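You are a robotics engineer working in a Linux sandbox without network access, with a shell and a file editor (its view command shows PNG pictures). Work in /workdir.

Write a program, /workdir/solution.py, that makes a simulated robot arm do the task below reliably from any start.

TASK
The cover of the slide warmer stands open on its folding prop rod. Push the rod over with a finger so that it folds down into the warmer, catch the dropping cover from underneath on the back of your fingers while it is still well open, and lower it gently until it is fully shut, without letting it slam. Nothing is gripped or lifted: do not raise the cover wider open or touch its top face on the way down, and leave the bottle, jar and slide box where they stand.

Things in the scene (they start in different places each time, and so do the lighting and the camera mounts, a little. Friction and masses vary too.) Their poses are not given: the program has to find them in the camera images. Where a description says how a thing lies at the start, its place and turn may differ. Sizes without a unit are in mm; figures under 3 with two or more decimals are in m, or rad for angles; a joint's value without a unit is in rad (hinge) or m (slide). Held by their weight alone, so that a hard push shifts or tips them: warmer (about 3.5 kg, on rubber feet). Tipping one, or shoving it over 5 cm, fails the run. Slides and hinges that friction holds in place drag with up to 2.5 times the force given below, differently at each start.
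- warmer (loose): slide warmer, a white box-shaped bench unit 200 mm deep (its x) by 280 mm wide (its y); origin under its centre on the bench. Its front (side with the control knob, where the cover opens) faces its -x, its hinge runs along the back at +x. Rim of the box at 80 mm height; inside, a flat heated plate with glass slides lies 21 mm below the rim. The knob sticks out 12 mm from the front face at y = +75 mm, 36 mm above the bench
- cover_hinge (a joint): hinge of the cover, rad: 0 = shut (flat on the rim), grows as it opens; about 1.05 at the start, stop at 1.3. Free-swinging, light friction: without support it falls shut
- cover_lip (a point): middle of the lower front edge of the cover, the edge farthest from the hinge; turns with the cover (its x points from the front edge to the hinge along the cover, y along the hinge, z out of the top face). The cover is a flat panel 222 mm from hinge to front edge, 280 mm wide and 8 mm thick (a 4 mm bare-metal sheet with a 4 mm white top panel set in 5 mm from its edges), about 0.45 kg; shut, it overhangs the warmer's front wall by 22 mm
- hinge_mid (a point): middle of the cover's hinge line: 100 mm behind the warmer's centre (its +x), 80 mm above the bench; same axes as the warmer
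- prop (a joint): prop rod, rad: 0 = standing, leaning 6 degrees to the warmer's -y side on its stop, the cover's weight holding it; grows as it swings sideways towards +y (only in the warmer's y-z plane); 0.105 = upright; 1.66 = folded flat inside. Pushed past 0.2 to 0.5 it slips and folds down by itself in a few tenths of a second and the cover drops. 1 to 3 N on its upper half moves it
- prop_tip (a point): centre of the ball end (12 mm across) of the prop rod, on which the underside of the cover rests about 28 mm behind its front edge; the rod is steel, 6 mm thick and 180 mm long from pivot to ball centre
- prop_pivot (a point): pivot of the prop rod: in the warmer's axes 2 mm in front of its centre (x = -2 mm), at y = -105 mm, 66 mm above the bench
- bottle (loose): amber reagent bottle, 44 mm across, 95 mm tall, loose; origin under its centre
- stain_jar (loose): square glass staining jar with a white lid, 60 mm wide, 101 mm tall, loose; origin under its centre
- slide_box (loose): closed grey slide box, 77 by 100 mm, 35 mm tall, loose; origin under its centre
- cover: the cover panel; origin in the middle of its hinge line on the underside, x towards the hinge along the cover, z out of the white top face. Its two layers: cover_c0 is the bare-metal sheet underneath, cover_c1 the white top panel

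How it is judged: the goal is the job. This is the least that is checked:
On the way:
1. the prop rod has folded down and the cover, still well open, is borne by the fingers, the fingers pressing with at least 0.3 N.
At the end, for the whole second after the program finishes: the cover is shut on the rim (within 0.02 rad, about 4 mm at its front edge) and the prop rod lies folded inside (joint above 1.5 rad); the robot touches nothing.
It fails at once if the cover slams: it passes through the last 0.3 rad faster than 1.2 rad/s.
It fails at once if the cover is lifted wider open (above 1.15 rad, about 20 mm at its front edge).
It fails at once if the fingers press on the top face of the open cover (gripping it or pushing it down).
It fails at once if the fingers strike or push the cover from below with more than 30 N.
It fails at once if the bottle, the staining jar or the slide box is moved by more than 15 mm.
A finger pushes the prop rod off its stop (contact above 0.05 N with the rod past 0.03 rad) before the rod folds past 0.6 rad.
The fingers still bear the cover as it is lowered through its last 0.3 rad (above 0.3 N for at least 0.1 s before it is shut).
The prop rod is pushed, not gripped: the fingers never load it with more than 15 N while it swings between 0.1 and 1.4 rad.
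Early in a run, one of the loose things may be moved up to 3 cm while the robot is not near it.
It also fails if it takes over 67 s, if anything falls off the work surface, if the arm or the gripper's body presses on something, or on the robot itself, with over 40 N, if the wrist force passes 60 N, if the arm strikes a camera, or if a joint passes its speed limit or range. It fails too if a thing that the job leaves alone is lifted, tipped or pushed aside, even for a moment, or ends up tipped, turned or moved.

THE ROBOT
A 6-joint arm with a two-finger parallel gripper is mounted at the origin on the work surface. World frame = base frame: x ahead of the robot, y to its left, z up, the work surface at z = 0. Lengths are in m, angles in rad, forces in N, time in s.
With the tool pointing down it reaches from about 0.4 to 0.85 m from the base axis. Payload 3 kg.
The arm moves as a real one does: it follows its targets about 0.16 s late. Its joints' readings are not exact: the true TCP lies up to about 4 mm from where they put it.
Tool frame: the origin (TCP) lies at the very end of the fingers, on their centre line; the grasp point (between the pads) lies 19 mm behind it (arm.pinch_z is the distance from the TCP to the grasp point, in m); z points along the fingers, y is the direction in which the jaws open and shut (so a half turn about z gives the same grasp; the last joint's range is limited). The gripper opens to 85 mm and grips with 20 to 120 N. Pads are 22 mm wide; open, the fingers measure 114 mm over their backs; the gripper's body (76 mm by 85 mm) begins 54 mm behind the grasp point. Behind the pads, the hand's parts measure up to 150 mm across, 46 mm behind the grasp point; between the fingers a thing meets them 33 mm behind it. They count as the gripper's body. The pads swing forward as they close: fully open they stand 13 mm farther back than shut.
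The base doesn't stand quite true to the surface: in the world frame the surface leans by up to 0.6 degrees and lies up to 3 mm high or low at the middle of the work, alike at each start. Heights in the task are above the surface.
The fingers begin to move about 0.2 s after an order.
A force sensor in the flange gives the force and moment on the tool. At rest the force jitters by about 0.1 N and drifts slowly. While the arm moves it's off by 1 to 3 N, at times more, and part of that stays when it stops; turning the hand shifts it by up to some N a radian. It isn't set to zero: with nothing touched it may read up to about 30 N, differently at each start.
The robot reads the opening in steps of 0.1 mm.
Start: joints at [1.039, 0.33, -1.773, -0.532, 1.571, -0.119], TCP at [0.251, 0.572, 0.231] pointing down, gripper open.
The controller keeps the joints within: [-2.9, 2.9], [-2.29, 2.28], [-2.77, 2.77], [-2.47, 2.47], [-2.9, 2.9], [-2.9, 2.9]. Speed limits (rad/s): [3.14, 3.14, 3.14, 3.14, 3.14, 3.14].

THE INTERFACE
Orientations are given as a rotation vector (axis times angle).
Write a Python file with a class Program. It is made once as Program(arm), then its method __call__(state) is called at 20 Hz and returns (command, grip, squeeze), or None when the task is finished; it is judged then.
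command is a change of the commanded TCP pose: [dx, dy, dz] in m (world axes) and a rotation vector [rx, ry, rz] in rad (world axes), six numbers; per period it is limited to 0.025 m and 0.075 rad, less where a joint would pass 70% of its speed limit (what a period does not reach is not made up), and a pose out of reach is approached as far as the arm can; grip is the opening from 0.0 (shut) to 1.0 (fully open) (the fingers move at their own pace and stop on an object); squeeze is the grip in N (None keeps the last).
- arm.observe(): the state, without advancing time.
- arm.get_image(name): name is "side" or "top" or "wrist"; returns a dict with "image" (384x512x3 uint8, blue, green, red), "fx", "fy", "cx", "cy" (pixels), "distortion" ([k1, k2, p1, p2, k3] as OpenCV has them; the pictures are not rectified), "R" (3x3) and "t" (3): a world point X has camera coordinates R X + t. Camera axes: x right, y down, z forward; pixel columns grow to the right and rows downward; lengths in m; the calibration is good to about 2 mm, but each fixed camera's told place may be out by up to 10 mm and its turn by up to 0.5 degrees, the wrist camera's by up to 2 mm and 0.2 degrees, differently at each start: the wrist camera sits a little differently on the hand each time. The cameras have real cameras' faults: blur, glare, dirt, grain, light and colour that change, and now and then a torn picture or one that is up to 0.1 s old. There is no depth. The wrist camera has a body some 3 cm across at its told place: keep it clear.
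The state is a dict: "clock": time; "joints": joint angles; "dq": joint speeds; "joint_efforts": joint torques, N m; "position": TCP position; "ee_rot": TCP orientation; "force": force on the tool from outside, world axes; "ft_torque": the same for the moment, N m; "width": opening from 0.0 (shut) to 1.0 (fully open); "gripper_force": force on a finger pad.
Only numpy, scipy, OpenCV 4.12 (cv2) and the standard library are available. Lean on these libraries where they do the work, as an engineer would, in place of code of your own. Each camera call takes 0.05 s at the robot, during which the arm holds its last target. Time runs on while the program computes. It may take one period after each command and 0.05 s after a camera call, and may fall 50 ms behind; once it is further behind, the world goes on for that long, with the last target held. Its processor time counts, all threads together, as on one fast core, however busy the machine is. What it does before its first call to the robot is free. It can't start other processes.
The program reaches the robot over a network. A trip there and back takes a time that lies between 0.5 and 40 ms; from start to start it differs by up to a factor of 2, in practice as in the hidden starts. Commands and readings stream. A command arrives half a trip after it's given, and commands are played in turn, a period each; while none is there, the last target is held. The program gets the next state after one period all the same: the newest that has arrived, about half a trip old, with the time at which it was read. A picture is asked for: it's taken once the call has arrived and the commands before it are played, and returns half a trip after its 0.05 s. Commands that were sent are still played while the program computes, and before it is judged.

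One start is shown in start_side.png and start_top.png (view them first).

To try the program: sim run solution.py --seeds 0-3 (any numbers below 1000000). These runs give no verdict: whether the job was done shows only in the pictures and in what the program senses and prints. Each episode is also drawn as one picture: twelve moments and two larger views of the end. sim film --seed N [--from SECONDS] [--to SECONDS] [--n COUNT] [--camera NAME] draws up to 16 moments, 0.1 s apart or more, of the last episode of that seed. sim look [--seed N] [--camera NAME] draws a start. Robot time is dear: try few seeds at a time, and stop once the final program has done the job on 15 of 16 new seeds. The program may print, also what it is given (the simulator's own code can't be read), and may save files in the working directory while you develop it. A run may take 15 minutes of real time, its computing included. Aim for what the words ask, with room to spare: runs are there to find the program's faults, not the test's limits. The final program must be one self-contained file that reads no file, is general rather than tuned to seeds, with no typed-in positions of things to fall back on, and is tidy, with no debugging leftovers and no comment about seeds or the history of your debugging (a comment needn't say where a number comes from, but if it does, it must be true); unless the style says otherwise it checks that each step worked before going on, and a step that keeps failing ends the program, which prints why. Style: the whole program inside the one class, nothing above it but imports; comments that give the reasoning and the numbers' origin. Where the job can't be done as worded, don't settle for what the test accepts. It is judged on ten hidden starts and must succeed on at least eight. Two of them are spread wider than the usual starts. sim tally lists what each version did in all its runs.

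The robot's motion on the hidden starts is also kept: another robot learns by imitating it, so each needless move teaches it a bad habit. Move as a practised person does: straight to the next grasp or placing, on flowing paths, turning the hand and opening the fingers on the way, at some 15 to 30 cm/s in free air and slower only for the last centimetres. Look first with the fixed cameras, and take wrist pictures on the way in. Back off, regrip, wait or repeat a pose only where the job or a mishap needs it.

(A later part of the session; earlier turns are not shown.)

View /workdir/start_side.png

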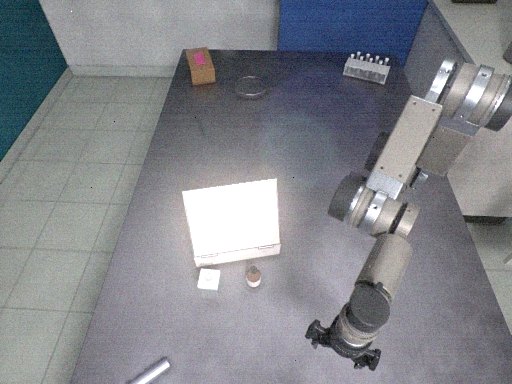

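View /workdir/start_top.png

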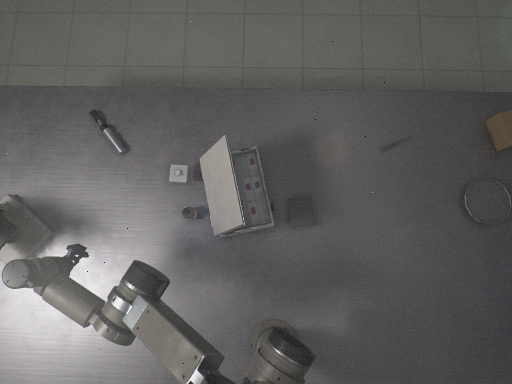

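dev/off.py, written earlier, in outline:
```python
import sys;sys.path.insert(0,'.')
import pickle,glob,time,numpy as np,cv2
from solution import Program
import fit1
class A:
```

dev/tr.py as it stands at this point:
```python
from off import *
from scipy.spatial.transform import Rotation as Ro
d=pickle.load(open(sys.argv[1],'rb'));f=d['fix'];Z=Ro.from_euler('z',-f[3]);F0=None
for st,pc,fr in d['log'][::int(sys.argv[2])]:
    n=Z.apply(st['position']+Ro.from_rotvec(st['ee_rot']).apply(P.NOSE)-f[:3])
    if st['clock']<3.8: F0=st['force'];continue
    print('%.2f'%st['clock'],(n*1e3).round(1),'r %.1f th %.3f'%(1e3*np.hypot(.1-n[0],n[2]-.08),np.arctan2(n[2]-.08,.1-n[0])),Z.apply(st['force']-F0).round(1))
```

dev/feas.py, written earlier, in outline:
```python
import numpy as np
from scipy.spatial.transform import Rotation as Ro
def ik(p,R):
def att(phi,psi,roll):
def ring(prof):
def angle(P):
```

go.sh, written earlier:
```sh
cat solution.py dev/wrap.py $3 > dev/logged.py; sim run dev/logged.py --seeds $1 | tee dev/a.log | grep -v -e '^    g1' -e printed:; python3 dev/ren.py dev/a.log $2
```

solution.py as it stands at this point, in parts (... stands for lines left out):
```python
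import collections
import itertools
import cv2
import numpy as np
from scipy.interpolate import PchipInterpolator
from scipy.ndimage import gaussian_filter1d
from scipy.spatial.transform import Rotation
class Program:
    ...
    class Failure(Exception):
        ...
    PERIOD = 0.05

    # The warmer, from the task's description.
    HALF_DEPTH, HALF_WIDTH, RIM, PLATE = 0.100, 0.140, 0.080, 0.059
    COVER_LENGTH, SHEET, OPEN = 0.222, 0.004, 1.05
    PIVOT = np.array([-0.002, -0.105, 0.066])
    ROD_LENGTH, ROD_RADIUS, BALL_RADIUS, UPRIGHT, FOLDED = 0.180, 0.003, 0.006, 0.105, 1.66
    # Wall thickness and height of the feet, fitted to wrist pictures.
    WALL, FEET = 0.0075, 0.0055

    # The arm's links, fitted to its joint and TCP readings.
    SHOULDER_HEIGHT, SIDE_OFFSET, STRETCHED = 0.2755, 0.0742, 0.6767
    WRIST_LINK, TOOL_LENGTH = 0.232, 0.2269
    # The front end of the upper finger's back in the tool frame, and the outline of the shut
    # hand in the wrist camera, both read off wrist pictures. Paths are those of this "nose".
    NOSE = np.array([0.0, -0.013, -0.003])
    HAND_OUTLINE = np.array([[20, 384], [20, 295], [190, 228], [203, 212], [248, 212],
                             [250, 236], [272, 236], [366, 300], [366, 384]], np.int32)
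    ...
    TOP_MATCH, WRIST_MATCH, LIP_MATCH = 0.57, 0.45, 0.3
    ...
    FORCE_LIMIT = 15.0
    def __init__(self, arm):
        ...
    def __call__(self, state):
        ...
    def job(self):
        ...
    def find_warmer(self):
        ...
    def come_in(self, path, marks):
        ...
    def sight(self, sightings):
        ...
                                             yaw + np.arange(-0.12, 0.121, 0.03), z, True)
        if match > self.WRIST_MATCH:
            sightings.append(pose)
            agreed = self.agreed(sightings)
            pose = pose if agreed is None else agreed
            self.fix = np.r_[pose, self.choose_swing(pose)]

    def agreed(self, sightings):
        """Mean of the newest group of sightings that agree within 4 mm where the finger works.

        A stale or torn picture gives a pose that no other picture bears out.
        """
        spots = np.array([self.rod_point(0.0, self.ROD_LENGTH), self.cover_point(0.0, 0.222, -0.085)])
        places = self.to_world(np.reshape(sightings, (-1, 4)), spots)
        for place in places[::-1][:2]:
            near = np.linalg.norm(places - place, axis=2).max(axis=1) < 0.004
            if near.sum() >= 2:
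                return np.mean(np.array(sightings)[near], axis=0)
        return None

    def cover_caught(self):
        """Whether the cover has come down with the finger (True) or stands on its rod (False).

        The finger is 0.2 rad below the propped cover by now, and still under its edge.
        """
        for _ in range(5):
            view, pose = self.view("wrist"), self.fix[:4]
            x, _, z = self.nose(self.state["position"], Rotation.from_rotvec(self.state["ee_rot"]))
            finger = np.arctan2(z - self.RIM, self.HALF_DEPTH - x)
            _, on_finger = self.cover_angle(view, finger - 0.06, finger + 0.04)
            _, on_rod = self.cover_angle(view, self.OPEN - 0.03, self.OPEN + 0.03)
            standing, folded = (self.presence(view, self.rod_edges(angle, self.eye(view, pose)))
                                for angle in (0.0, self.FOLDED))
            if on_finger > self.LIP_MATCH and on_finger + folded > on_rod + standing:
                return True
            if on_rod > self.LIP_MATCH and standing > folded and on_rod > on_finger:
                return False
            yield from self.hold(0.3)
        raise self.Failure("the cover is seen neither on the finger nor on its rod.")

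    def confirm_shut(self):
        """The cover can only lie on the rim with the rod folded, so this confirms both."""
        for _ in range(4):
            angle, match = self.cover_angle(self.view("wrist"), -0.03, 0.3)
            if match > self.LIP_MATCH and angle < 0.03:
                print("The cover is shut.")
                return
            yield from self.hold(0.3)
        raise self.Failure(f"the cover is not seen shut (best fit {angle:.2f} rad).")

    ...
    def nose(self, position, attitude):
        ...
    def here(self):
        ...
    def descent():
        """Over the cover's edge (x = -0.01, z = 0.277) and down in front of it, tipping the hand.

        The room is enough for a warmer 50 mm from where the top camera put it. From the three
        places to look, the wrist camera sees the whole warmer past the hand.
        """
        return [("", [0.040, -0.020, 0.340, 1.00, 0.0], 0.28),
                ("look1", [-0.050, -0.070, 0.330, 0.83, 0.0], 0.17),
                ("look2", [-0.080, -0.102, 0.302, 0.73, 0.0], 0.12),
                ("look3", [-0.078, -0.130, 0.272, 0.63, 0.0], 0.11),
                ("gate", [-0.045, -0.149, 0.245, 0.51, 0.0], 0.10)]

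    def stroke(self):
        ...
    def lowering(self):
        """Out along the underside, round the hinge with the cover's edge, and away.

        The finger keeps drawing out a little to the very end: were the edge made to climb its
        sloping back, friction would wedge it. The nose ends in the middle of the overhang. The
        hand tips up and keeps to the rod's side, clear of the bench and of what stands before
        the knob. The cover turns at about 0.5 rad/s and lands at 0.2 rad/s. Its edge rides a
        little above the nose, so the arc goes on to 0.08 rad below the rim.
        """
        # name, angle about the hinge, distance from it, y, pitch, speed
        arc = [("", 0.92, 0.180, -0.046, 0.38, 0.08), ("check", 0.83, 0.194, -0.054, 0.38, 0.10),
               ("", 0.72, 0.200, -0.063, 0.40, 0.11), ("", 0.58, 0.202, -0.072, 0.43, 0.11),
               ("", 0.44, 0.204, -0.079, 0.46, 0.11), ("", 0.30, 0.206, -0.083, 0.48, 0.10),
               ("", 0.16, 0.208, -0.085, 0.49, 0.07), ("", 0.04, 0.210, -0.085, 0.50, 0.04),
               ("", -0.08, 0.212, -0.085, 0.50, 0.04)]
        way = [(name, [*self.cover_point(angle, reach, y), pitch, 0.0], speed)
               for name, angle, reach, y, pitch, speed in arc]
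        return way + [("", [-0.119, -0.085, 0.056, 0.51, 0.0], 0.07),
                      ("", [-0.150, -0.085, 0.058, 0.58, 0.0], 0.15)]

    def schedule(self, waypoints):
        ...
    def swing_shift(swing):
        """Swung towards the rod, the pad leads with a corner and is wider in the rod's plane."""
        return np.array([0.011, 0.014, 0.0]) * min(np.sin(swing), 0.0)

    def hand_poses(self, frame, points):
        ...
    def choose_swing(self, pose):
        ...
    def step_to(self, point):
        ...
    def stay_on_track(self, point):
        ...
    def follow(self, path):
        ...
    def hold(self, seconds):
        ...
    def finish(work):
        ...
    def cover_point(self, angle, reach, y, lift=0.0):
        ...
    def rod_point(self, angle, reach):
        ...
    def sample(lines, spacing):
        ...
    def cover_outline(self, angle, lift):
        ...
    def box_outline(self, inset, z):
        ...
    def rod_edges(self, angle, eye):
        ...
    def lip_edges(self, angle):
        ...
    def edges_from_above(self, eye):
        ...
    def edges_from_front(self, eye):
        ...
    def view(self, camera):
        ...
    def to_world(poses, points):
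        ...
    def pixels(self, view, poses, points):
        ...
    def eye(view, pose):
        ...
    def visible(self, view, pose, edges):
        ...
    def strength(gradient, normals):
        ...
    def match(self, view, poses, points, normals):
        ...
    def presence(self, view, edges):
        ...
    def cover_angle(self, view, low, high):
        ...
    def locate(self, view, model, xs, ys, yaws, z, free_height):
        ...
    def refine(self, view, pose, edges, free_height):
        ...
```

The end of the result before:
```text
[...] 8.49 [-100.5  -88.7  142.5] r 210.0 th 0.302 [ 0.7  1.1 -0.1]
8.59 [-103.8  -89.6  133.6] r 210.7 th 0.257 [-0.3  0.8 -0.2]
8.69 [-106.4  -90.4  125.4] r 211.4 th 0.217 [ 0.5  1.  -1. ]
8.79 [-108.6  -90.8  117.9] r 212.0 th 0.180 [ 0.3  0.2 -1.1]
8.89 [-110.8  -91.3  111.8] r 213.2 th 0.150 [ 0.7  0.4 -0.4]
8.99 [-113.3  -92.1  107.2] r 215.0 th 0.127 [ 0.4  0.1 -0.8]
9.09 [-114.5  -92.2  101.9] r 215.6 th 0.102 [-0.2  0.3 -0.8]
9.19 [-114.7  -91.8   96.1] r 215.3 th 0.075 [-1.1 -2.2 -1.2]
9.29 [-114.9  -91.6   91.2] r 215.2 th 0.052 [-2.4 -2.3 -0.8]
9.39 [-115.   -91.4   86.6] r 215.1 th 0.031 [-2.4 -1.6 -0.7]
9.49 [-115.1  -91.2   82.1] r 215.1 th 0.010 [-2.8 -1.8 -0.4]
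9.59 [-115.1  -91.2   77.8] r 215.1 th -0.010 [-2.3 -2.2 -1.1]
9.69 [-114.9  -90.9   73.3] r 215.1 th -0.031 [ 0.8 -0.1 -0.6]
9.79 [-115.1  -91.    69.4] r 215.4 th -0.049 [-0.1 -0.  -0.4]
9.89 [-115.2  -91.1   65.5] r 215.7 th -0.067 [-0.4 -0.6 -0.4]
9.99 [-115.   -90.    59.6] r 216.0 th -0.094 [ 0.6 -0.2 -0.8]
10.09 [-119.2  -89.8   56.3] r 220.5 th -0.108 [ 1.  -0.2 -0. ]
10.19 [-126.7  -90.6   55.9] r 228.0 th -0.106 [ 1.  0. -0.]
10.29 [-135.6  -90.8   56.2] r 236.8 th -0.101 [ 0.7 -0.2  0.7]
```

```bash
cd /workdir; cat > dev/end.py <<'E'
from off import *
T=[]
for f in sys.argv[1:]:
    d=pickle.load(open(f,'rb'));P.fix=d['fix'];c=d['im'][-1];a.c=c;v=P.view('wrist')
    im=cv2.resize(cv2.convertScaleAbs(c['image'],alpha=170/np.percentile(c['image'][130:220,150:280],80)),None,fx=4,fy=4,interpolation=cv2.INTER_CUBIC)
    e=np.concatenate([P.lip_edges(0),P.sample(P.box_outline(0,P.FEET)[:2]+[[[-.1,-.14,.0055],[-.1,-.14,.08]]],.006)])
    for u in P.pixels(v,P.fix[:4],e[:,0])[0]: cv2.circle(im,tuple(((u+.5)*4).astype(int)),1,(0,255,0),-1)
    T.append(im[400:1000,520:1120])
cv2.imwrite('m.png',np.hstack(T))
E
python3 dev/end.py w/c004.pkl w/c007.pkl w/c031.pkl
```

View /workdir/m.png

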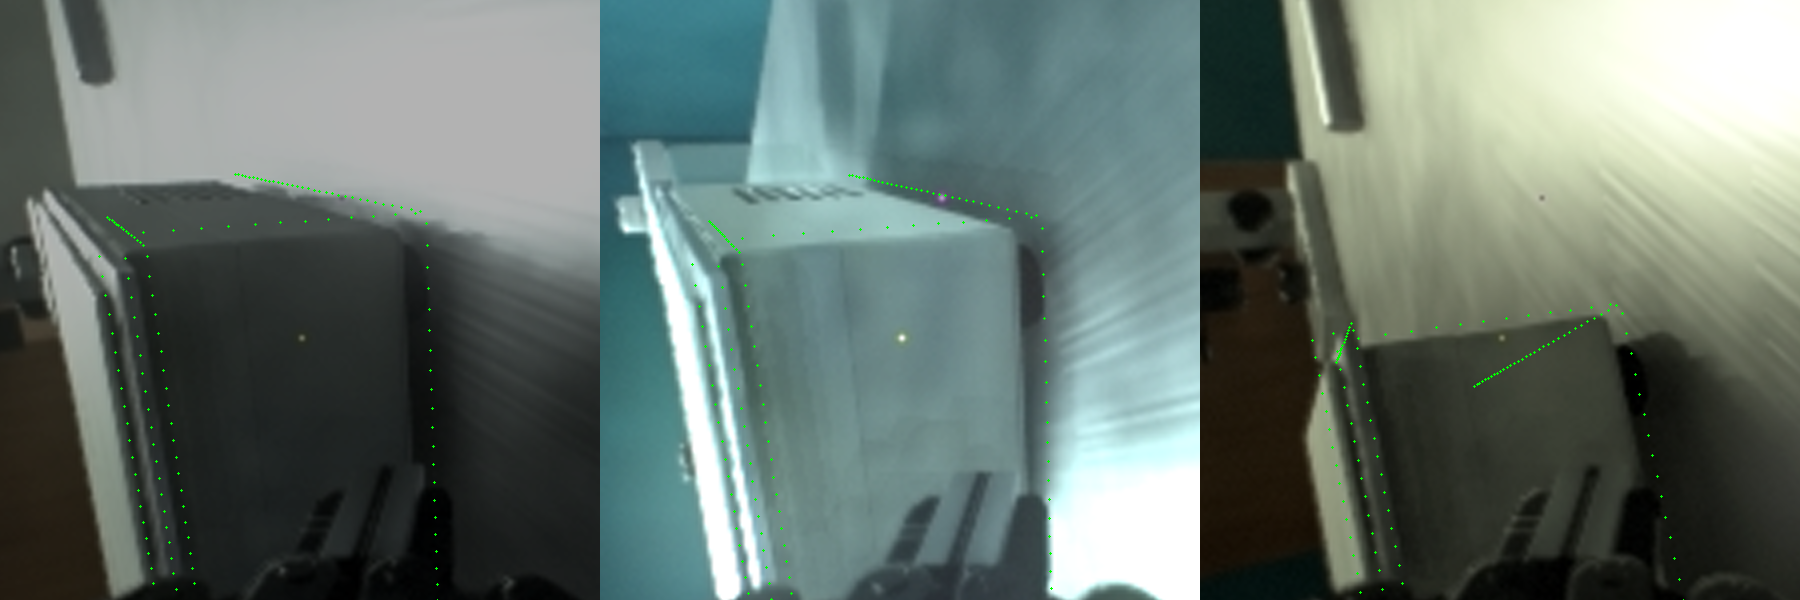

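```bash
cd /workdir; cat > dev/drift.py <<'E'
from off import *
from scipy.spatial.transform import Rotation as Ro
from scipy.optimize import minimize
def best(v,f,e):
    pts,n=P.visible(v,f,e);Z=Ro.from_euler('z',f[3])
    g=np.array([[x,y,z] for x in np.arange(-12,13,1.) for y in np.arange(-10,11,1.) for z in np.arange(-8,9,1.)])
    s=P.match(v,f+np.c_[Z.apply(g)/1e3,0*g[:,0]],pts,n);return g[s.argmax()],round(float(s.max()),2)
T=[]
for fn in sys.argv[1:]:
    d=pickle.load(open(fn,'rb'));P.fix=d['fix'];f=P.fix[:4];print(fn)
    for k,c in enumerate(d['im'][1:]):
        a.c=c;v=P.view('wrist');eye=P.eye(v,f)
        corner=[[-.1,-.14,.0055],[-.1,-.14,.08]]
        if eye[2]>.32: e=P.edges_from_front(eye)
        elif eye[2]>.22: e=np.concatenate([P.sample(P.box_outline(0,.08)[:3]+P.box_outline(P.WALL,.08)+P.box_outline(P.WALL,P.PLATE)[2:]+P.box_outline(0,P.FEET)[:1]+[corner],.008),P.rod_edges(1.66,eye)])
        else: e=np.concatenate([P.lip_edges(0),P.sample(P.box_outline(0,P.FEET)[:2]+[corner,[[.1,-.14,.0055],[.1,-.14,.08]]],.005)])
        g,s=best(v,f,e);print(k,round(c['clock'],2),eye.round(3),g,s,fit1.stains(c,f[[0,1,3,2]]).round(0).tolist()[:5])
        if k==3:
            im=cv2.resize(cv2.convertScaleAbs(c['image'],alpha=1.3),None,fx=2,fy=2,interpolation=cv2.INTER_CUBIC)
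            for u in P.pixels(v,f,e[:,0])[0]: cv2.circle(im,tuple(((u+.5)*2).astype(int)),0,(0,255,0),-1)
            T.append(im[140:700,300:960])
cv2.imwrite('m.png',np.hstack(T))
E
python3 dev/drift.py w/c004.pkl w/c007.pkl w/c031.pkl
```

View /workdir/m.png

```text
w/c004.pkl
0 2.67 [-0.134 -0.115  0.424] [ 0. -1. -1.] 0.58 [[-72.0, -95.0], [41.0, -77.0], [41.0, -46.0], [41.0, -15.0], [-40.0, -9.0]]
1 3.09 [-0.182 -0.144  0.402] [0. 0. 1.] 0.65 [[-72.0, -94.0], [41.0, -77.0], [41.0, -45.0], [41.0, -14.0], [-71.0, -8.0]]
2 3.51 [-0.209 -0.191  0.351] [0. 1. 1.] 0.66 [[-72.0, -93.0], [41.0, -45.0], [41.0, -14.0], [-40.0, -8.0], [-72.0, -7.0]]
3 7.02 [-0.158 -0.127  0.243] [ 3.  0. -1.] 0.64 [[-71.0, -94.0], [43.0, -77.0], [44.0, -46.0], [44.0, -14.0], [-70.0, -8.0]]
4 10.18 [-0.27  -0.162  0.096] [6. 5. 5.] 0.8 []
5 10.55 [-0.285 -0.163  0.102] [9. 5. 2.] 0.72 []
w/c007.pkl
0 3.22 [-0.13  -0.128  0.425] [ 8. -2. -6.] 0.54 [[-73.0, -95.0], [-73.0, -10.0], [-40.0, -10.0], [-40.0, 76.0]]
1 3.63 [-0.187 -0.161  0.393] [-1.  0.  1.] 0.53 [[40.0, -110.0], [-73.0, -95.0], [40.0, -78.0], [-73.0, -9.0], [-41.0, -9.0]]
2 4.1 [-0.208 -0.196  0.345] [0. 0. 0.] 0.62 [[40.0, -109.0], [-73.0, -94.0], [-73.0, -8.0], [-41.0, 77.0]]
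3 7.57 [-0.156 -0.124  0.239] [ 2. -1. -2.] 0.6 [[41.0, -110.0], [-72.0, -95.0], [41.0, -78.0], [42.0, -47.0], [-72.0, -9.0]]
4 10.73 [-0.275 -0.163  0.096] [7. 4. 5.] 0.79 []
w/c031.pkl
0 2.83 [-0.136 -0.073  0.431] [-2. -1.  2.] 0.47 [[-73.0, -95.0], [-74.0, -10.0], [-42.0, -9.0], [-43.0, 76.0], [37.0, 111.0]]
1 3.29 [-0.217 -0.115  0.392] [-1.  1. -2.] 0.58 [[-74.0, -94.0], [-74.0, -9.0], [-43.0, 77.0], [37.0, 80.0]]
2 3.71 [-0.239 -0.135  0.351] [ 2.  1. -8.] 0.61 [[-74.0, -94.0], [-74.0, -9.0], [-43.0, -8.0], [39.0, 17.0], [-43.0, 78.0]]
3 7.17 [-0.18  -0.067  0.245] [ 3. -2. -6.] 0.57 [[39.0, -107.0], [-73.0, -95.0], [-73.0, -10.0], [-41.0, -10.0], [38.0, 16.0]]
4 10.34 [-0.299 -0.106  0.098] [12.  0. -2.] 0.38 []
```

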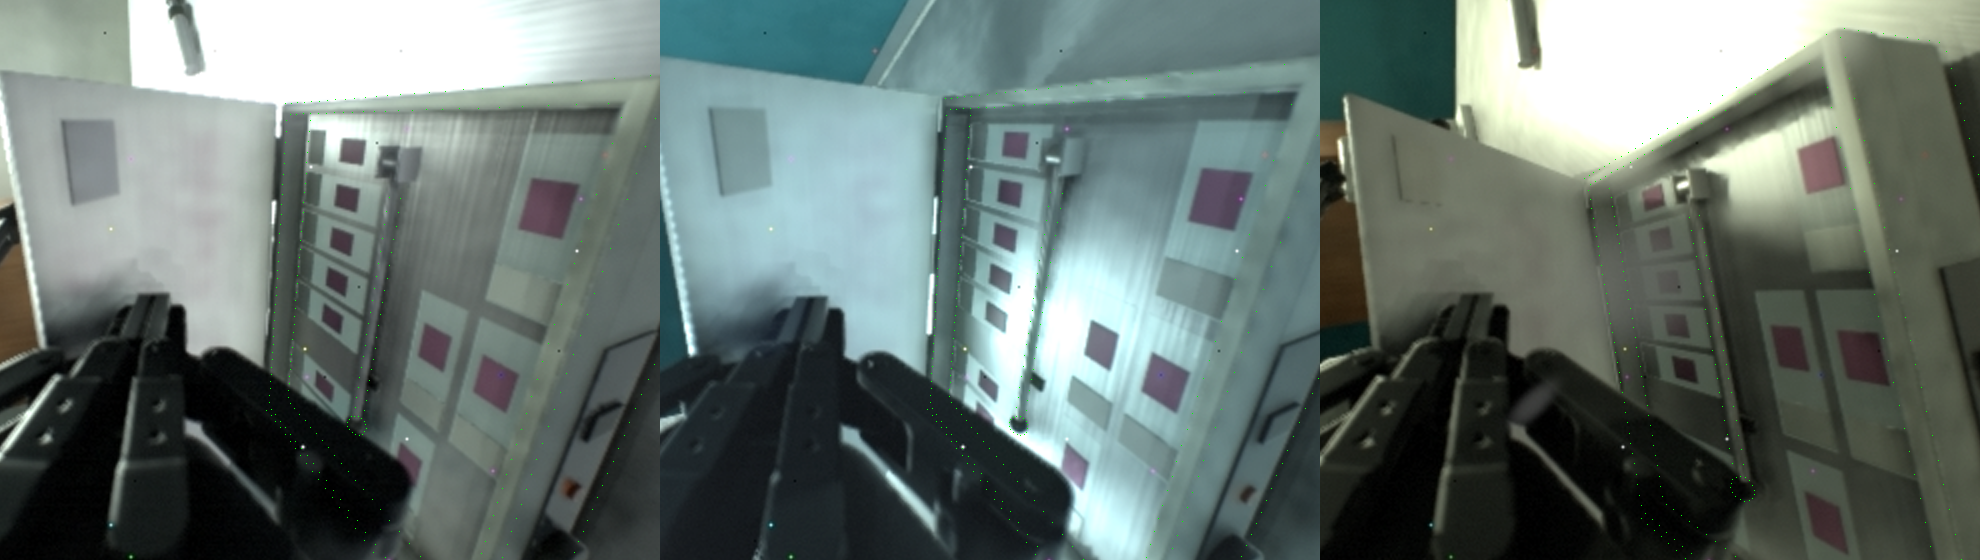

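```bash
cd /workdir; cat > dev/end2.py <<'E'
from off import *
T=[]
for f,k,th in(('p004',-3,.252),('b004',-1,0),('c004',-1,0)):
    d=pickle.load(open('w/%s.pkl'%f,'rb'));P.fix=d['fix'];c=d['im'][k];a.c=c;v=P.view('wrist');print(P.fix,P.eye(v,P.fix[:4]),d['log'][-1][0]['joints'])
    im=cv2.resize((255*(c['image']/255.)**.6).astype(np.uint8),None,fx=4,fy=4,interpolation=cv2.INTER_CUBIC)
    e=np.concatenate([P.lip_edges(th),P.sample(P.box_outline(0,P.FEET)[:2]+P.box_outline(0,.08)[:2]+[[[x,-.14,.0055],[x,-.14,.08]] for x in(-.1,.1)],.006)])
    for u in P.pixels(v,P.fix[:4],e[:,0])[0]: cv2.circle(im,tuple(((u+.5)*4).astype(int)),1,(0,255,0),-1)
    T.append(im[440:1000,(700 if th else 500):][:,:680])
cv2.imwrite('m.png',np.hstack(T))
E
python3 dev/end2.py
```

View /workdir/m.png

```text
[ 0.48246335  0.06887611 -0.00063039  1.62341975  0.        ] [-0.25374344 -0.14876146  0.15268369] [-0.53964043  0.64934372 -1.48959257  0.38064159  2.45141884 -1.06597701]
[ 0.48217379  0.06918338 -0.00143825  1.62520213  0.        ] [-0.29681936 -0.16370924  0.10530799] [-0.56333731  0.74921737 -1.5679329   0.00899072  2.34027679 -0.93540529]
[ 0.48233964  0.06873031 -0.0012778   1.6261172   0.        ] [-0.28514862 -0.16324528  0.10247772] [-0.54671915  0.74005793 -1.62107812 -0.07360614  2.33327958 -0.89831328]
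```

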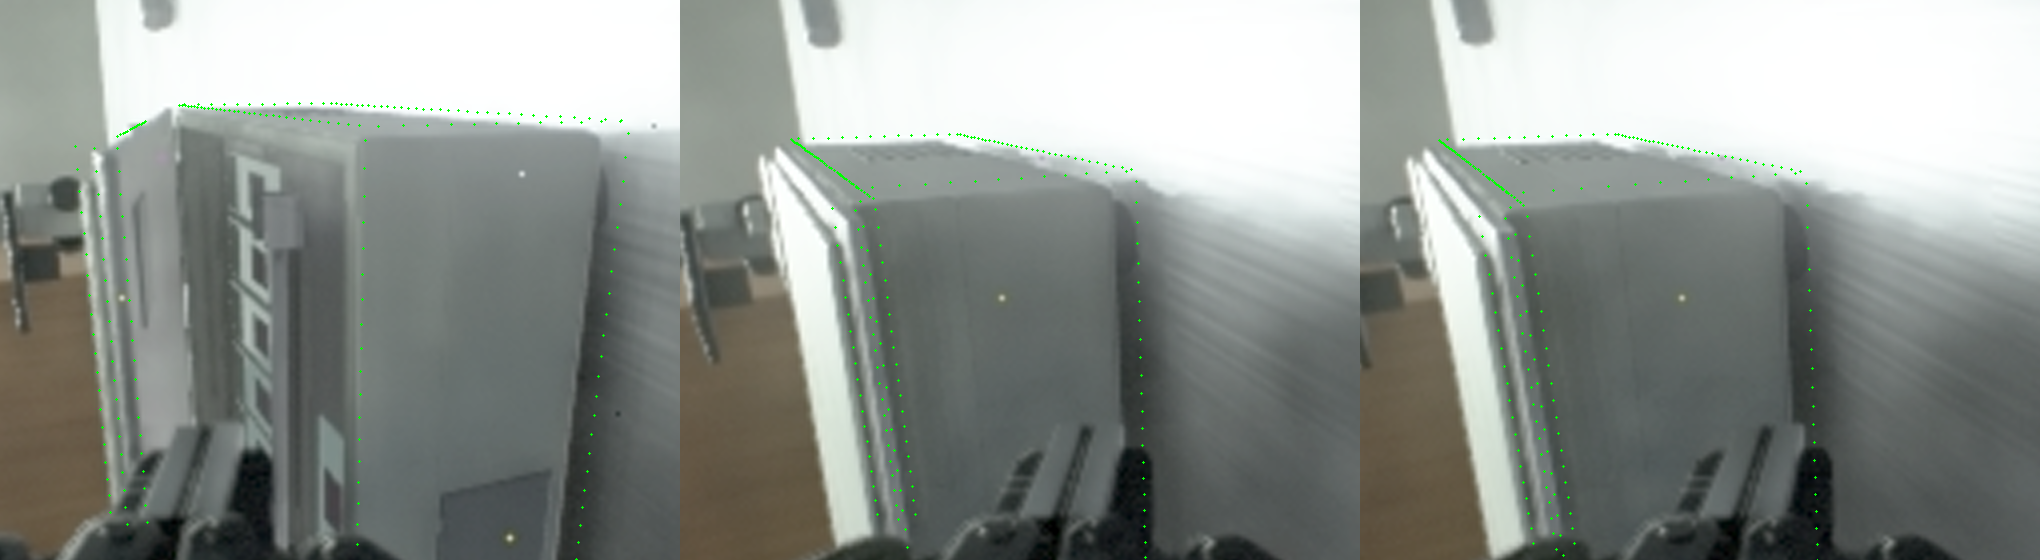

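```bash
cd /workdir; cat > dev/cal.py <<'E'
from off import *
from scipy.spatial.transform import Rotation as Ro
import itertools
def groups(eye,th,F,W,B):
    x,y=.1,.14;G={}
    G['bot']=[[[-x+B,-y,F+B],[-x+B,y,F+B]]];G['corner']=[[[-x+B,-y+B,F],[-x+B,-y+B,.08]]]
    if eye[2]>.22:
        G['outer']=P.box_outline(B,.08-B)[:3];G['inner']=P.box_outline(W,.08);G['plate']=P.box_outline(W,.059)[2:]
    else:
        G['sidebot']=[[[-x,-y+B,F+B],[x,-y+B,F+B]]] if eye[1]<-.145 else G['bot']
        if th>.1: G['outer']=P.box_outline(B,.08-B)[:1]
    E={k:P.sample(v,.008) for k,v in G.items()}
    if th>1: E['rod']=P.rod_edges(0,eye);E['cover']=P.sample(P.cover_outline(th,0)+P.cover_outline(th,.004)[:2],.008)
    elif eye[2]>.22: E['rod']=P.rod_edges(1.66,eye)
    elif th==0: E['lip']=P.lip_edges(0)
    return E
S=[]
for files in(['c004','b004','p004'],['c007'],['c031']):
    V=[]
    for fn in files:
        d=pickle.load(open('w/%s.pkl'%fn,'rb'));f=d['fix'][:4]
        ims=[(d['im'][k],.25) for k in(6,9,12)] if fn[0]=='p' else list(zip(d['im'][2:5]+d['im'][-1:],(1.05,1.05,.9,0)))
        for c,th in ims: a.c=c;V.append((P.view('wrist'),th))
    S.append((f,V))
g=np.array(list(itertools.product(np.arange(-3,7,1.),np.arange(-3,6,1.),np.arange(-5,7,1.))))
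for F,W,B in[(F,.0075,B) for B in(0,.001) for F in(.005,.007,.009,.011,.013)]+[(.009,W,.001) for W in(.007,.008,.009,.01)]:
    o=[]
    for f,V in S:
        H=f+np.c_[Ro.from_euler('z',f[3]).apply(g)/1e3,0*g[:,0]]
        s=np.mean([P.match(v,H,*P.visible(v,f,np.concatenate(list(groups(P.eye(v,f),th,F,W,B).values())))) for v,th in V],0)
        o.append((g[s.argmax()].tolist(),round(float(s.max()),3)))
    print(F,W,B,o)
E
python3 dev/cal.py
```

```text
0.005 0.0075 0 [([1.0, 2.0, 6.0], 0.591), ([1.0, 0.0, -1.0], 0.529), ([0.0, 1.0, -2.0], 0.533)]
0.007 0.0075 0 [([0.0, 1.0, 6.0], 0.62), ([-1.0, 1.0, 6.0], 0.531), ([-3.0, 2.0, 4.0], 0.528)]
0.009 0.0075 0 [([2.0, 1.0, 2.0], 0.62), ([-1.0, 1.0, 6.0], 0.536), ([0.0, 1.0, -1.0], 0.535)]
0.011 0.0075 0 [([0.0, 1.0, 2.0], 0.641), ([-2.0, 0.0, 5.0], 0.535), ([0.0, 1.0, -1.0], 0.547)]
0.013 0.0075 0 [([0.0, 1.0, 1.0], 0.642), ([-2.0, 0.0, 5.0], 0.537), ([-1.0, 1.0, -1.0], 0.545)]
0.005 0.0075 0.001 [([0.0, 1.0, 6.0], 0.631), ([-2.0, 0.0, 6.0], 0.532), ([-3.0, 2.0, 4.0], 0.535)]
0.007 0.0075 0.001 [([-1.0, 1.0, 6.0], 0.632), ([-2.0, 0.0, 6.0], 0.544), ([-2.0, 1.0, 2.0], 0.535)]
0.009 0.0075 0.001 [([0.0, 1.0, 2.0], 0.648), ([-2.0, 0.0, 5.0], 0.546), ([-1.0, 1.0, -1.0], 0.545)]
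0.011 0.0075 0.001 [([-1.0, 1.0, 2.0], 0.653), ([-3.0, 0.0, 5.0], 0.544), ([-1.0, 1.0, -1.0], 0.544)]
0.013 0.0075 0.001 [([-1.0, 1.0, 1.0], 0.628), ([-3.0, -1.0, 5.0], 0.54), ([-2.0, 1.0, -2.0], 0.53)]
0.009 0.007 0.001 [([0.0, 1.0, 2.0], 0.65), ([-2.0, 0.0, 5.0], 0.544), ([-1.0, 1.0, 0.0], 0.549)]
0.009 0.008 0.001 [([0.0, 1.0, 2.0], 0.648), ([-3.0, 0.0, 5.0], 0.544), ([-1.0, 1.0, -1.0], 0.542)]
0.009 0.009 0.001 [([0.0, 1.0, 2.0], 0.646), ([-3.0, -1.0, 5.0], 0.541), ([-3.0, 1.0, 0.0], 0.542)]
0.009 0.01 0.001 [([0.0, 1.0, 2.0], 0.644), ([-3.0, -1.0, 5.0], 0.529), ([-3.0, 1.0, 0.0], 0.525)]
```

```bash
cd /workdir; sed -i 's/WALL, FEET = 0.0075, 0.0055/WALL, FEET = 0.0075, 0.011/; s/np.array(\[0.011, 0.014, 0.0\])/np.array([0.009, 0.014, 0.0])/' solution.py
cat > dev/stress.py <<'E'
from off import *
from scipy.spatial.transform import Rotation as Ro
rng=np.random.default_rng(0);sp=np.arange(-.048,.049,.006);bad=0;n=0;tt=[]
for fn in sys.argv[1:]:
    d=pickle.load(open(fn,'rb'))
    if 'fix' in d: f=d['fix'][:4];ims=[c for c in d['im'] if c['name']=='wrist'][:3]
    else: f=np.r_[d['pose'][:2],0,d['pose'][2]];ims=d['im'][:3]
    Z=Ro.from_euler('z',-f[3]);print(fn)
    for k,c in enumerate(ims):
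        a.c=c;v=P.view('wrist');o=[]
        for r in range(6):
            q=f+np.r_[rng.uniform(-.04,.04,2),0,rng.uniform(-.06,.06)];t=time.process_time()
            p,m=P.finish(P.locate(v,P.edges_from_front,q[0]+sp,q[1]+sp,q[3]+np.arange(-.12,.121,.03),0,True));tt.append(time.process_time()-t)
            o.append(np.r_[Z.apply(p[:3]-f[:3])*1e3,(p[3]-f[3])*57.3,m*100])
        o=np.array(o);b=o[o[:,4].argmax()];e=abs(o[:,:2]-b[:2]).max(1);bad+=(e>2.5).sum();n+=6
        print('  ',k,b.round(1),e.round(0),o[:,4].round(0))
print(bad,n,np.mean(tt))
E
python3 dev/stress.py w/a*.pkl w/c*.pkl
```

```text
w/a005.pkl
   0 [ 0.5 -2.5  0.   1.5 61.3] [0. 0. 0. 0. 7. 0.] [61. 61. 61. 61. 58. 61.]
   1 [ 0.2 -1.6 -1.3  1.2 64.4] [0. 0. 0. 0. 0. 0.] [64. 64. 64. 64. 64. 64.]
   2 [-1.1 -1.4 -0.7  1.4 64.9] [0. 0. 0. 0. 0. 0.] [65. 65. 65. 65. 65. 65.]
w/a006.pkl
   0 [ 1.8 -1.7 -1.5 -1.6 58.3] [0. 0. 0. 0. 0. 0.] [58. 58. 58. 58. 58. 58.]
   1 [-0.1 -0.2  0.1 -1.8 56.6] [0. 0. 0. 0. 0. 0.] [57. 56. 56. 57. 57. 56.]
   2 [-1.9 -1.1  1.4 -2.1 54.3] [1. 0. 0. 0. 0. 1.] [54. 54. 54. 54. 54. 54.]
w/a007.pkl
   0 [-5.1 -6.6  0.1  0.4 58.1] [0. 0. 1. 0. 0. 0.] [58. 58. 58. 58. 58. 58.]
   1 [-5.2 -5.  -0.4  0.4 63.5] [0. 0. 0. 1. 0. 0.] [63. 63. 63. 63. 63. 63.]
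   2 [-7.1 -4.8  0.3  0.4 67.8] [0. 0. 0. 0. 0. 0.] [68. 68. 68. 68. 68. 68.]
w/a008.pkl
   0 [12.2 -8.8 -3.8  0.3 59.2] [0. 0. 0. 0. 0. 0.] [59. 59. 59. 59. 59. 59.]
   1 [ 4.2 -8.3  0.4  0.7 56.2] [0. 0. 0. 0. 0. 0.] [56. 56. 56. 56. 56. 56.]
   2 [ 2.7 -7.9  1.4  0.5 61.7] [0. 0. 0. 0. 0. 0.] [62. 62. 62. 61. 62. 62.]
w/a009.pkl
   0 [-0.5  8.8  1.2  1.7 63.8] [0. 0. 0. 0. 0. 0.] [64. 64. 64. 64. 64. 64.]
   1 [ 0.2 10.5 -0.7  1.3 72.9] [0. 0. 0. 0. 0. 0.] [72. 72. 72. 72. 72. 73.]
   2 [ 0.3 10.6 -2.6  2.1 75.3] [0. 1. 0. 0. 0. 1.] [75. 75. 75. 75. 75. 75.]
w/c004.pkl
   0 [-0.5 -0.5 -0.6  0.  57.7] [0. 0. 0. 0. 0. 0.] [58. 58. 57. 58. 58. 58.]
   1 [-0.   0.   0.6 -0.  64.8] [0. 0. 0. 0. 0. 0.] [65. 64. 65. 65. 65. 65.]
   2 [-0.8  0.4  1.3 -0.  68.6] [0. 0. 0. 0. 0. 0.] [69. 69. 69. 68. 69. 69.]
w/c007.pkl
   0 [ 0.6 -1.4  3.5 -0.5 54. ] [0. 7. 0. 7. 0. 6.] [53. 54. 54. 54. 54. 54.]
   1 [-0.9 -0.   0.3  0.1 53.5] [0. 0. 0. 0. 0. 0.] [53. 53. 53. 53. 54. 53.]
   2 [-0.6 -0.1  0.4 -0.2 61.8] [0. 0. 0. 0. 0. 0.] [62. 62. 62. 62. 62. 62.]
w/c031.pkl
   0 [ 1.6 -1.2  2.  -1.2 48.8] [4. 0. 0. 0. 0. 0.] [49. 49. 49. 49. 49. 49.]
   1 [-2.1  0.7  0.7  0.6 60.6] [ 0.  0. 16.  0.  0.  0.] [61. 60. 46. 60. 60. 61.]
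   2 [-2.5  0.6  0.7  0.7 65.1] [0. 0. 0. 0. 0. 0.] [65. 65. 65. 65. 65. 65.]
6 144 0.07689461794444442
```

```bash
cd /workdir; python3 - <<'E'
s=open('solution.py').read()
def between(a,b,new):
    global s
    i=s.index(a);j=s.index(b,i);s=s[:i]+new+s[j:]
between("    def agreed","    def cover_caught",'''    def agreed(self, sightings):
        """The newest sighting averaged with the latest one that bears it out, or None.

        They must agree within 4 mm at the rod's ball and where the finger sets the cover down.
        A stale or torn picture, or a fit on the wrong edge, gives a pose that no other shares.
        """
        spots = np.array([self.rod_point(0.0, self.ROD_LENGTH),
                          self.cover_point(0.0, self.COVER_LENGTH, -0.085)])
        for earlier in sightings[-2::-1]:
            pair = np.array([sightings[-1], earlier])
            if np.linalg.norm(np.subtract(*self.to_world(pair, spots)), axis=1).max() < 0.004:
                return pair.mean(axis=0)
        return None

''')
s=s.replace("[-0.050, -0.070, 0.330, 0.83, 0.0], 0.17","[-0.060, -0.076, 0.327, 0.81, 0.0], 0.16").replace("[-0.080, -0.102, 0.302, 0.73, 0.0], 0.12","[-0.083, -0.106, 0.300, 0.72, 0.0], 0.13").replace("[-0.078, -0.130, 0.272, 0.63, 0.0], 0.11","[-0.077, -0.133, 0.270, 0.62, 0.0], 0.12")
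s=s.replace("cells[:4]","cells[:6]").replace("angle < 0.03:","angle < 0.04:")
s=s.replace('''with the rod folded, so this confirms both."""''','''with the rod folded, so this confirms both.

        The picture tells the angle to about 0.03 rad: the edge's layers look much alike.
        """''')
open('solution.py','w').write(s)
E
cat > dev/miss.py <<'E'
_L=Program
class Program(_L):
    n=0
    def find_warmer(s):
        p=super().find_warmer(); return p+[.04*np.cos(p[3]),.04*np.sin(p[3]),0,.05]
    def job(s):
        s.first=True; yield from super().job()
    def schedule(s,w):
        if s.first: w=[(n,[min(p[0],-.018),*p[1:]] if p[2]<.235 else p,v) if i else (n,p,v) for i,(n,p,v) in enumerate(w)]
        s.first=False
        return super().schedule(w)
E
sh dev/go.sh 9,12 m dev/miss.py
```

```text
seed 9: ran (15.27 s, 0.07 s of it while the program computed)
  peaks (forces smoothed over 0.04 s; joint_speed as a share of its limit): {'wrist_N': 5.8, 'joint_speed': 0.37}
    top [506.2 114.7   0.  145.5] 0.7
    sight 2.64 [504.6 113.6   0.4 145.8] 0.61 swing -18
    sight 3.06 [504.9 112.    1.4 146. ] 0.67 swing -18
    sight 3.42 [503.9 110.9  -0.8 145.4] 0.68 swing -18
    cover 0.80..0.90 -> 0.895 m 0.12
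    cover 1.02..1.08 -> 1.068 m 0.66
    rod 0.59
    rod 0.36
    The cover still stands on its rod: looking again.
    sight 7.06 [504.4 110.5   1.7 145.3] 0.71 swing -18
    sight 7.42 [505.5 110.9   0.6 146.2] 0.68 swing -18
    cover 0.83..0.93 -> 0.902 m 0.68
    cover 1.02..1.08 -> 1.064 m 0.09
    rod 0.23
    rod 0.81
    cover -0.03..0.30 -> 0.030 m 0.49
    The cover is shut.
seed 12: ran (15.0 s, 0.05 s of it while the program computed)
  peaks (forces smoothed over 0.04 s; joint_speed as a share of its limit): {'wrist_N': 2.22, 'joint_speed': 0.23}
    top [462.6 193.8   0.  110. ] 0.7
    sight 2.38 [464.1 182.5   1.5 112.1] 0.67 swing 0
    sight 2.74 [463.5 181.6   3.3 111.8] 0.6 swing 0
    sight 3.16 [462.7 180.3   3.2 112.2] 0.67 swing 0
    cover 0.81..0.91 -> 0.898 m 0.30
    cover 1.02..1.08 -> 1.052 m 0.67
    rod 0.69
    rod 0.34
    The cover still stands on its rod: looking again.
    sight 6.74 [463.  181.2   3.7 111.6] 0.69 swing 0
    sight 7.16 [462.8 180.    3.1 112.3] 0.7 swing 0
    cover 0.84..0.94 -> 0.907 m 0.63
    cover 1.02..1.08 -> 1.056 m 0.04
    rod 0.15
    rod 0.83
    cover -0.03..0.30 -> 0.006 m 0.62
    The cover is shut.
seed 9 drawn, picture: /workdir/pics/film_47_9.png
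seed 12 drawn, picture: /workdir/pics/film_47_12.png
2 run
```

```bash
cd /workdir; python3 dev/tr.py w/m009.pkl 2 | tail -58; python3 dev/end.py w/m009.pkl w/m012.pkl; sim film --seed 9 --from 12.0 --to 13.5 --n 16 --camera wrist
```

View /workdir/m.png

```text
8.12 [ -31.4 -154.1  233. ] r 201.7 th 0.861 [ 0.8 -0.3 -0.9]
8.22 [ -23.7 -154.3  230.2] r 194.5 th 0.882 [-0.1 -1.1 -0.8]
8.32 [ -16.7 -154.5  228.4] r 188.8 th 0.904 [ 0.8  0.1 -0.7]
8.43 [ -10.6 -154.5  226.7] r 183.7 th 0.925 [ 0.9 -0.3 -1.3]
8.53 [  -5.1 -154.4  224.9] r 179.0 th 0.944 [ 1.   0.1 -0.6]
8.62 [   0.1 -153.6  223.4] r 174.8 th 0.963 [ 0.9 -0.8 -0.4]
8.72 [   4.7 -151.7  221.9] r 171.0 th 0.979 [ 0.7 -0.9 -0.4]
8.82 [   8.2 -149.4  220.9] r 168.1 th 0.993 [ 0.6 -0.7 -0.9]
8.93 [  11.7 -147.   220.4] r 165.9 th 1.009 [ 0.6 -1.  -1. ]
9.03 [  12.5 -143.3  220.6] r 165.6 th 1.014 [ 1.4 -0.9 -1. ]
9.12 [  11.5 -136.6  220.3] r 165.8 th 1.008 [ 1.1 -0.6 -0.5]
9.22 [  10.5 -129.2  220.2] r 166.3 th 1.003 [ 0.6 -1.2 -0.1]
9.32 [   9.8 -121.3  220. ] r 166.6 th 0.999 [ 1.3 -1.1 -1.5]
9.43 [   9.4 -113.2  220. ] r 166.7 th 0.996 [ 0.7 -0.3 -0.9]
9.53 [   9.2 -105.   220. ] r 166.8 th 0.995 [ 0.9 -0.1 -1.1]
9.62 [  9.1 -96.9 220. ] r 166.9 th 0.995 [ 1.2 -0.6 -0.8]
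9.72 [  9.1 -88.8 219.9] r 166.9 th 0.995 [ 1.1 -0.8 -0.7]
9.82 [  9.1 -80.8 219.9] r 166.9 th 0.994 [ 0.8 -0.8 -0.2]
9.93 [  9.1 -72.8 219.9] r 166.9 th 0.994 [ 1.2 -0.8 -0.7]
10.03 [  8.9 -65.  219.9] r 167.0 th 0.994 [ 0.3 -1.8 -2.3]
10.12 [  8.5 -57.  219.9] r 167.2 th 0.992 [ 0.4 -1.4 -1. ]
10.22 [  7.  -51.1 219.9] r 168.0 th 0.984 [ 0.7 -1.4 -1.6]
10.32 [  4.9 -48.1 219.7] r 169.0 th 0.973 [-0.4 -1.5 -1.9]
10.43 [  2.6 -47.2 222.2] r 172.3 th 0.970 [ 1.  -0.3 -1.6]
10.53 [ -3.  -48.3 224.1] r 177.1 th 0.950 [ 0.7 -0.  -2.4]
10.62 [-10.  -50.  225.1] r 182.1 th 0.922 [ 0.7  0.2 -2.9]
10.72 [-17.9 -52.4 225.6] r 187.4 th 0.890 [ 0.4  0.2 -2.6]
10.89 [-29.7 -56.7 225.4] r 194.9 th 0.842 [ 0.6  0.1 -2. ]
10.99 [-36.  -59.3 224.4] r 198.4 th 0.815 [ 1.  -0.1 -1.8]
11.09 [-43.7 -62.6 220.9] r 201.3 th 0.776 [ 1.2  0.  -0.9]
11.19 [-50.5 -65.5 215.5] r 202.5 th 0.733 [-0.2  0.3 -0.8]
11.29 [-58.1 -68.7 207.9] r 203.4 th 0.680 [ 0.6  0.8 -1.4]
11.39 [-66.1 -72.1 199.3] r 204.5 th 0.623 [-0.5  1.1 -1.7]
11.49 [-73.4 -75.1 190.4] r 205.6 th 0.567 [ 0.5  1.2 -1.3]
11.59 [-80.1 -77.7 181.4] r 206.7 th 0.513 [ 1.   1.8 -1.7]
11.69 [-86.2 -80.1 172.2] r 207.8 th 0.460 [ 1.1  1.3 -2.3]
11.79 [-91.1 -82.6 162.8] r 208.3 th 0.409 [ 0.8  0.2 -1.5]
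11.89 [-95.1 -84.9 153.4] r 208.5 th 0.360 [-0.3  1.3 -1. ]
11.99 [-98.7 -86.6 144.1] r 208.8 th 0.312 [-0.1  0.7 -0.8]
12.09 [-101.9  -87.9  135.2] r 209.3 th 0.267 [ 0.9  0.9 -1.8]
12.19 [-104.5  -88.8  126.8] r 209.7 th 0.225 [ 0.2  1.2 -2.1]
12.29 [-106.7  -89.7  119.5] r 210.5 th 0.189 [ 0.8  0.2 -2. ]
12.39 [-109.4  -90.8  113.7] r 212.1 th 0.160 [ 1.3 -0.3 -1.8]
12.49 [-111.3  -91.3  108.2] r 213.1 th 0.133 [ 0.8  0.5 -1.7]
12.59 [-111.5  -91.2  101.8] r 212.6 th 0.103 [-1.3  0.1 -1.9]
12.69 [-111.8  -91.1   96.3] r 212.4 th 0.077 [-2.9  0.3 -1.6]
12.79 [-112.   -91.1   91.5] r 212.3 th 0.054 [-3.2  1.1 -2.4]
12.89 [-112.1  -91.1   87.1] r 212.2 th 0.033 [-5.   1.  -1.4]
12.99 [-112.2  -91.1   82.7] r 212.3 th 0.013 [-5.1  1.4 -1.7]
13.09 [-112.3  -91.1   78.5] r 212.3 th -0.007 [-4.4  1.1 -2.1]
13.19 [-112.2  -91.1   74.3] r 212.3 th -0.027 [0.7 0.7 0.1]
13.29 [-112.2  -91.1   70.2] r 212.5 th -0.046 [ 0.4 -0.1 -0.3]
13.39 [-112.5  -91.2   66.4] r 212.9 th -0.064 [ 1.   0.1 -0.2]
13.49 [-113.1  -90.4   61.8] r 213.9 th -0.085 [ 0.6 -1.  -0.1]
13.59 [-115.6  -89.    56.8] r 216.8 th -0.107 [ 1.3 -0.4 -1.4]
13.69 [-122.6  -89.2   55.9] r 223.9 th -0.108 [ 0.7 -0.3 -0.7]
13.79 [-131.4  -89.3   56.1] r 232.7 th -0.103 [ 0.7 -0.5 -0.5]
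13.89 [-141.2  -89.4   56.9] r 242.3 th -0.095 [ 0.5 -0.1 -0.4]
picture: /workdir/pics/part_2_9.png
```

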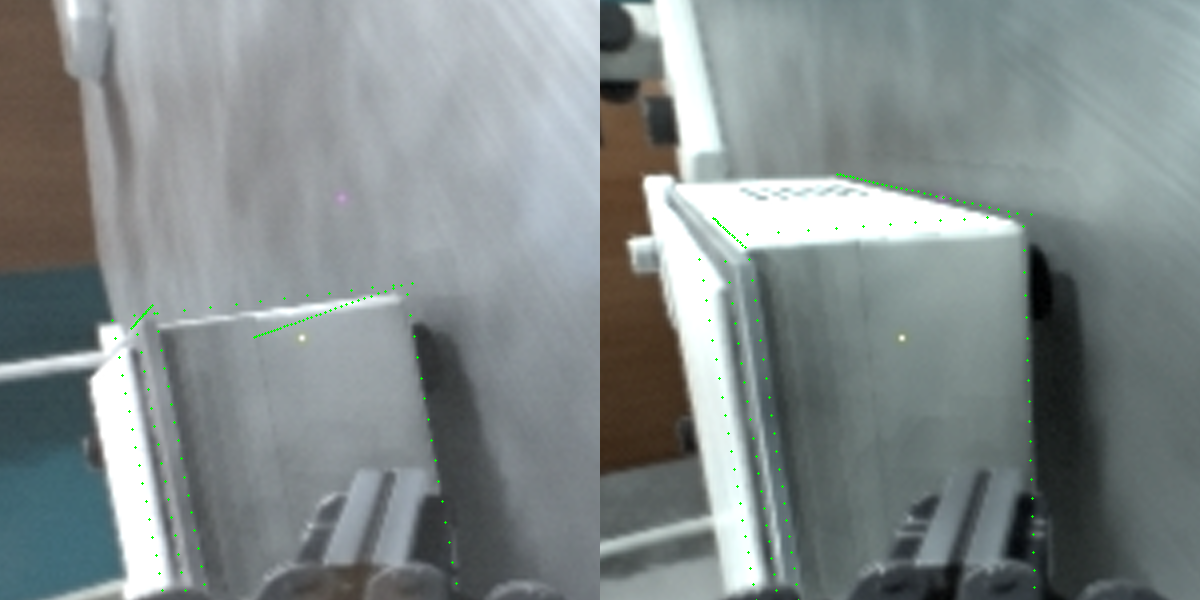

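```bash
cd /workdir; python3 - <<'E'
s=open('solution.py').read()
i=s.index("        arc = [(");j=s.index("        way = [(name")
s=s[:i]+'''        arc = [("", 0.92, 0.180, -0.046, 0.38, 0.08), ("check", 0.83, 0.192, -0.054, 0.38, 0.10),
               ("", 0.72, 0.196, -0.063, 0.40, 0.11), ("", 0.58, 0.197, -0.072, 0.43, 0.11),
               ("", 0.44, 0.199, -0.079, 0.46, 0.11), ("", 0.30, 0.201, -0.083, 0.48, 0.10),
               ("", 0.16, 0.2045, -0.085, 0.48, 0.07), ("", 0.04, 0.2085, -0.085, 0.48, 0.04),
               ("", -0.08, 0.213, -0.085, 0.48, 0.04)]
'''+s[j:]
s=s.replace("0.056, 0.51, 0.0]","0.056, 0.50, 0.0]")
open('solution.py','w').write(s)
E
cat > dev/map.py <<'E'
from off import *
from feas import ik
from scipy.spatial.transform import Rotation as Ro
def joints(p,R):
    d,q5,b,z=ik(p,R);a=R[:,2];W=p-.2269*a;q1=np.arctan2(W[1],W[0])-np.arcsin(.0742/np.hypot(*W[:2]))
    r=np.sqrt(max(d*d-(z-.2755)**2,0));e=np.arccos(np.clip((d*d-.3619**2-.3148**2)/(2*.3619*.3148),-1,1))
    q2=np.arctan2(r,z-.2755)-np.arctan2(.3148*np.sin(e),.3619+.3148*np.cos(e));return d,q2,e,b-q2-e,q5,z
for x,y in[(.36,.1),(.38,.25),(.4,-.1),(.5,.28),(.5,.05),(.6,.2),(.6,-.1),(.62,.05),(.66,.05)]:
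    o=[]
    for yaw in(45,60,80,100,120,135,150,165):
        pose=np.array([x,y,0,np.radians(yaw)])
        try:
            sw=P.choose_swing(pose);P.frame=np.r_[pose,sw];P.position=np.array([.2506,.5723,.2307]);P.attitude=Ro.from_rotvec([2.629,1.719,0])
            path,_=P.schedule([P.here()]+P.descent()+P.stroke()+P.lowering());p,R=P.hand_poses(P.frame,path)
            J=np.array([joints(a,b) for a,b in zip(p,R.as_matrix())]);sp=abs(np.diff(J[:,1:5],axis=0)).max()*20
            o.append('%3d'%round(np.degrees(sw))+('d' if J[:,0].max()>.67 else ' ')+('e' if J[:,2].max()>2.6 else ' ')+('5' if J[:,4].max()>2.85 else ' ')+('4' if abs(J[:,3]).max()>2.4 else ' ')+('v' if sp>2 else ' '))
        except P.Failure: o.append('  X     ')
    print('%.2f %5.2f'%(x,y),*o)
E
python3 dev/map.py; sh dev/go.sh 100-105 d
```

```text
0.36  0.10   3 e 4v   0 e  v   0        0        0        0        0        0     
0.38  0.25   X       15 e 4    0 e      0        0        0        0        0     
0.40 -0.10   0        0        0        0        0        0        0        0     
0.50  0.28   X       18        3        0        0       -6      -18      -33     
0.50  0.05   6 e      0        0        0        0      -12      -24      -33     
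0.60  0.20   X       15        0        0      -12      -24      -39        X     
0.60 -0.10   3        0        0      -15      -33        X        X        X     
0.62  0.05  15        3        0       -6      -24      -36        X        X     
0.66  0.05  18        6        0       -9      -30      -42        X        X     
seed 100: ran (11.13 s)
  peaks (forces smoothed over 0.04 s; joint_speed as a share of its limit): {'wrist_N': 3.12, 'joint_speed': 0.26}
    top [503.2 157.2   0.  113.5] 0.75
    sight 2.62 [519.  164.7   0.4 114.1] 0.64 swing 0
    sight 2.99 [518.8 164.6  -0.9 114.3] 0.68 swing 0
    sight 3.4 [517.6 163.7  -1.  114.4] 0.63 swing 0
    cover 0.85..0.95 -> 0.929 m 0.56
    cover 1.02..1.08 -> 1.048 m 0.09
    rod 0.11
    rod 0.61
    cover -0.03..0.30 -> 0.030 m 0.71
    The cover is shut.
seed 101: ran (11.82 s, 0.06 s of it while the program computed)
  peaks (forces smoothed over 0.04 s; joint_speed as a share of its limit): {'wrist_N': 2.3, 'joint_speed': 0.2}
    top [574.6  29.2   0.   85.2] 0.74
    sight 3.23 [583.2  25.8  -4.3  86.2] 0.64 swing 0
    sight 3.61 [581.2  17.7   0.1  86.5] 0.61 swing 0
    sight 4.03 [581.1  18.2   0.5  86.1] 0.61 swing 0
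    cover 0.85..0.95 -> 0.894 m 0.70
    cover 1.02..1.08 -> 1.064 m 0.11
    rod 0.13
    rod 0.67
    cover -0.03..0.30 -> 0.026 m 0.71
    The cover is shut.
seed 102: ran (11.12 s, 0.07 s of it while the program computed)
  peaks (forces smoothed over 0.04 s; joint_speed as a share of its limit): {'wrist_N': 2.73, 'joint_speed': 0.25}
    top [421.2 148.4   0.  111.8] 0.69
    sight 2.59 [420.6 142.3  -3.7 111.9] 0.5 swing 0
    sight 2.96 [423.2 135.    0.7 112.3] 0.54 swing 0
    sight 3.33 [422.8 135.2   0.1 112.3] 0.6 swing 0
    cover 0.85..0.95 -> 0.890 m 0.74
    cover 1.02..1.08 -> 1.048 m 0.08
    rod 0.12
    rod 0.67
    cover -0.03..0.30 -> 0.026 m 0.69
    The cover is shut.
seed 103: ran (11.87 s, 0.17 s of it while the program computed)
  peaks (forces smoothed over 0.04 s; joint_speed as a share of its limit): {'wrist_N': 3.3, 'joint_speed': 0.3}
    top [510.3  -7.4   0.  105. ] 0.74
    sight 3.29 [508.6 -23.8  -3.4 106.9] 0.62 swing 0
    sight 3.66 [511.  -31.8   2.2 106.2] 0.57 swing 0
    sight 4.08 [510.8 -33.    3.5 106.9] 0.64 swing 0
    cover 0.85..0.95 -> 0.890 m 0.55
    cover 1.02..1.08 -> 1.080 m 0.07
    rod 0.11
    rod 0.82
    cover -0.03..0.30 -> 0.014 m 0.64
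    The cover is shut.
seed 104: ran (11.8 s, 0.08 s of it while the program computed)
  peaks (forces smoothed over 0.04 s; joint_speed as a share of its limit): {'wrist_N': 3.21, 'joint_speed': 0.25}
    top [567.2  40.5   0.   96.6] 0.75
    sight 3.17 [578.7  38.3  -4.8  96.4] 0.58 swing 0
    sight 3.61 [578.7  29.3   2.3  96.5] 0.6 swing 0
    sight 3.98 [577.9  29.    0.4  96.9] 0.61 swing 0
    cover 0.85..0.95 -> 0.887 m 0.77
    cover 1.02..1.08 -> 1.020 m 0.07
    rod 0.14
    rod 0.53
    cover -0.03..0.30 -> 0.022 m 0.75
    The cover is shut.
seed 105: ran (11.57 s, 0.08 s of it while the program computed)
  peaks (forces smoothed over 0.04 s; joint_speed as a share of its limit): {'wrist_N': 2.4, 'joint_speed': 0.21}
    top [546.6  96.9   0.   88.9] 0.81
    sight 3.01 [536.5  75.9   2.3  90.5] 0.62 swing 0
    sight 3.38 [535.8  76.9  -1.4  90.7] 0.63 swing 0
    sight 3.78 [535.3  76.6  -0.7  90.7] 0.65 swing 0
    cover 0.85..0.95 -> 0.886 m 0.78
    cover 1.02..1.08 -> 1.024 m 0.08
    rod 0.11
    rod 0.59
    cover -0.03..0.30 -> 0.026 m 0.67
    The cover is shut.
seed 100 drawn, picture: /workdir/pics/film_53_100.png
seed 101 drawn, picture: /workdir/pics/film_53_101.png
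seed 102 drawn, picture: /workdir/pics/film_53_102.png
seed 103 drawn, picture: /workdir/pics/film_53_103.png
seed 104 drawn, picture: /workdir/pics/film_53_104.png
seed 105 drawn, picture: /workdir/pics/film_53_105.png
6 run
```

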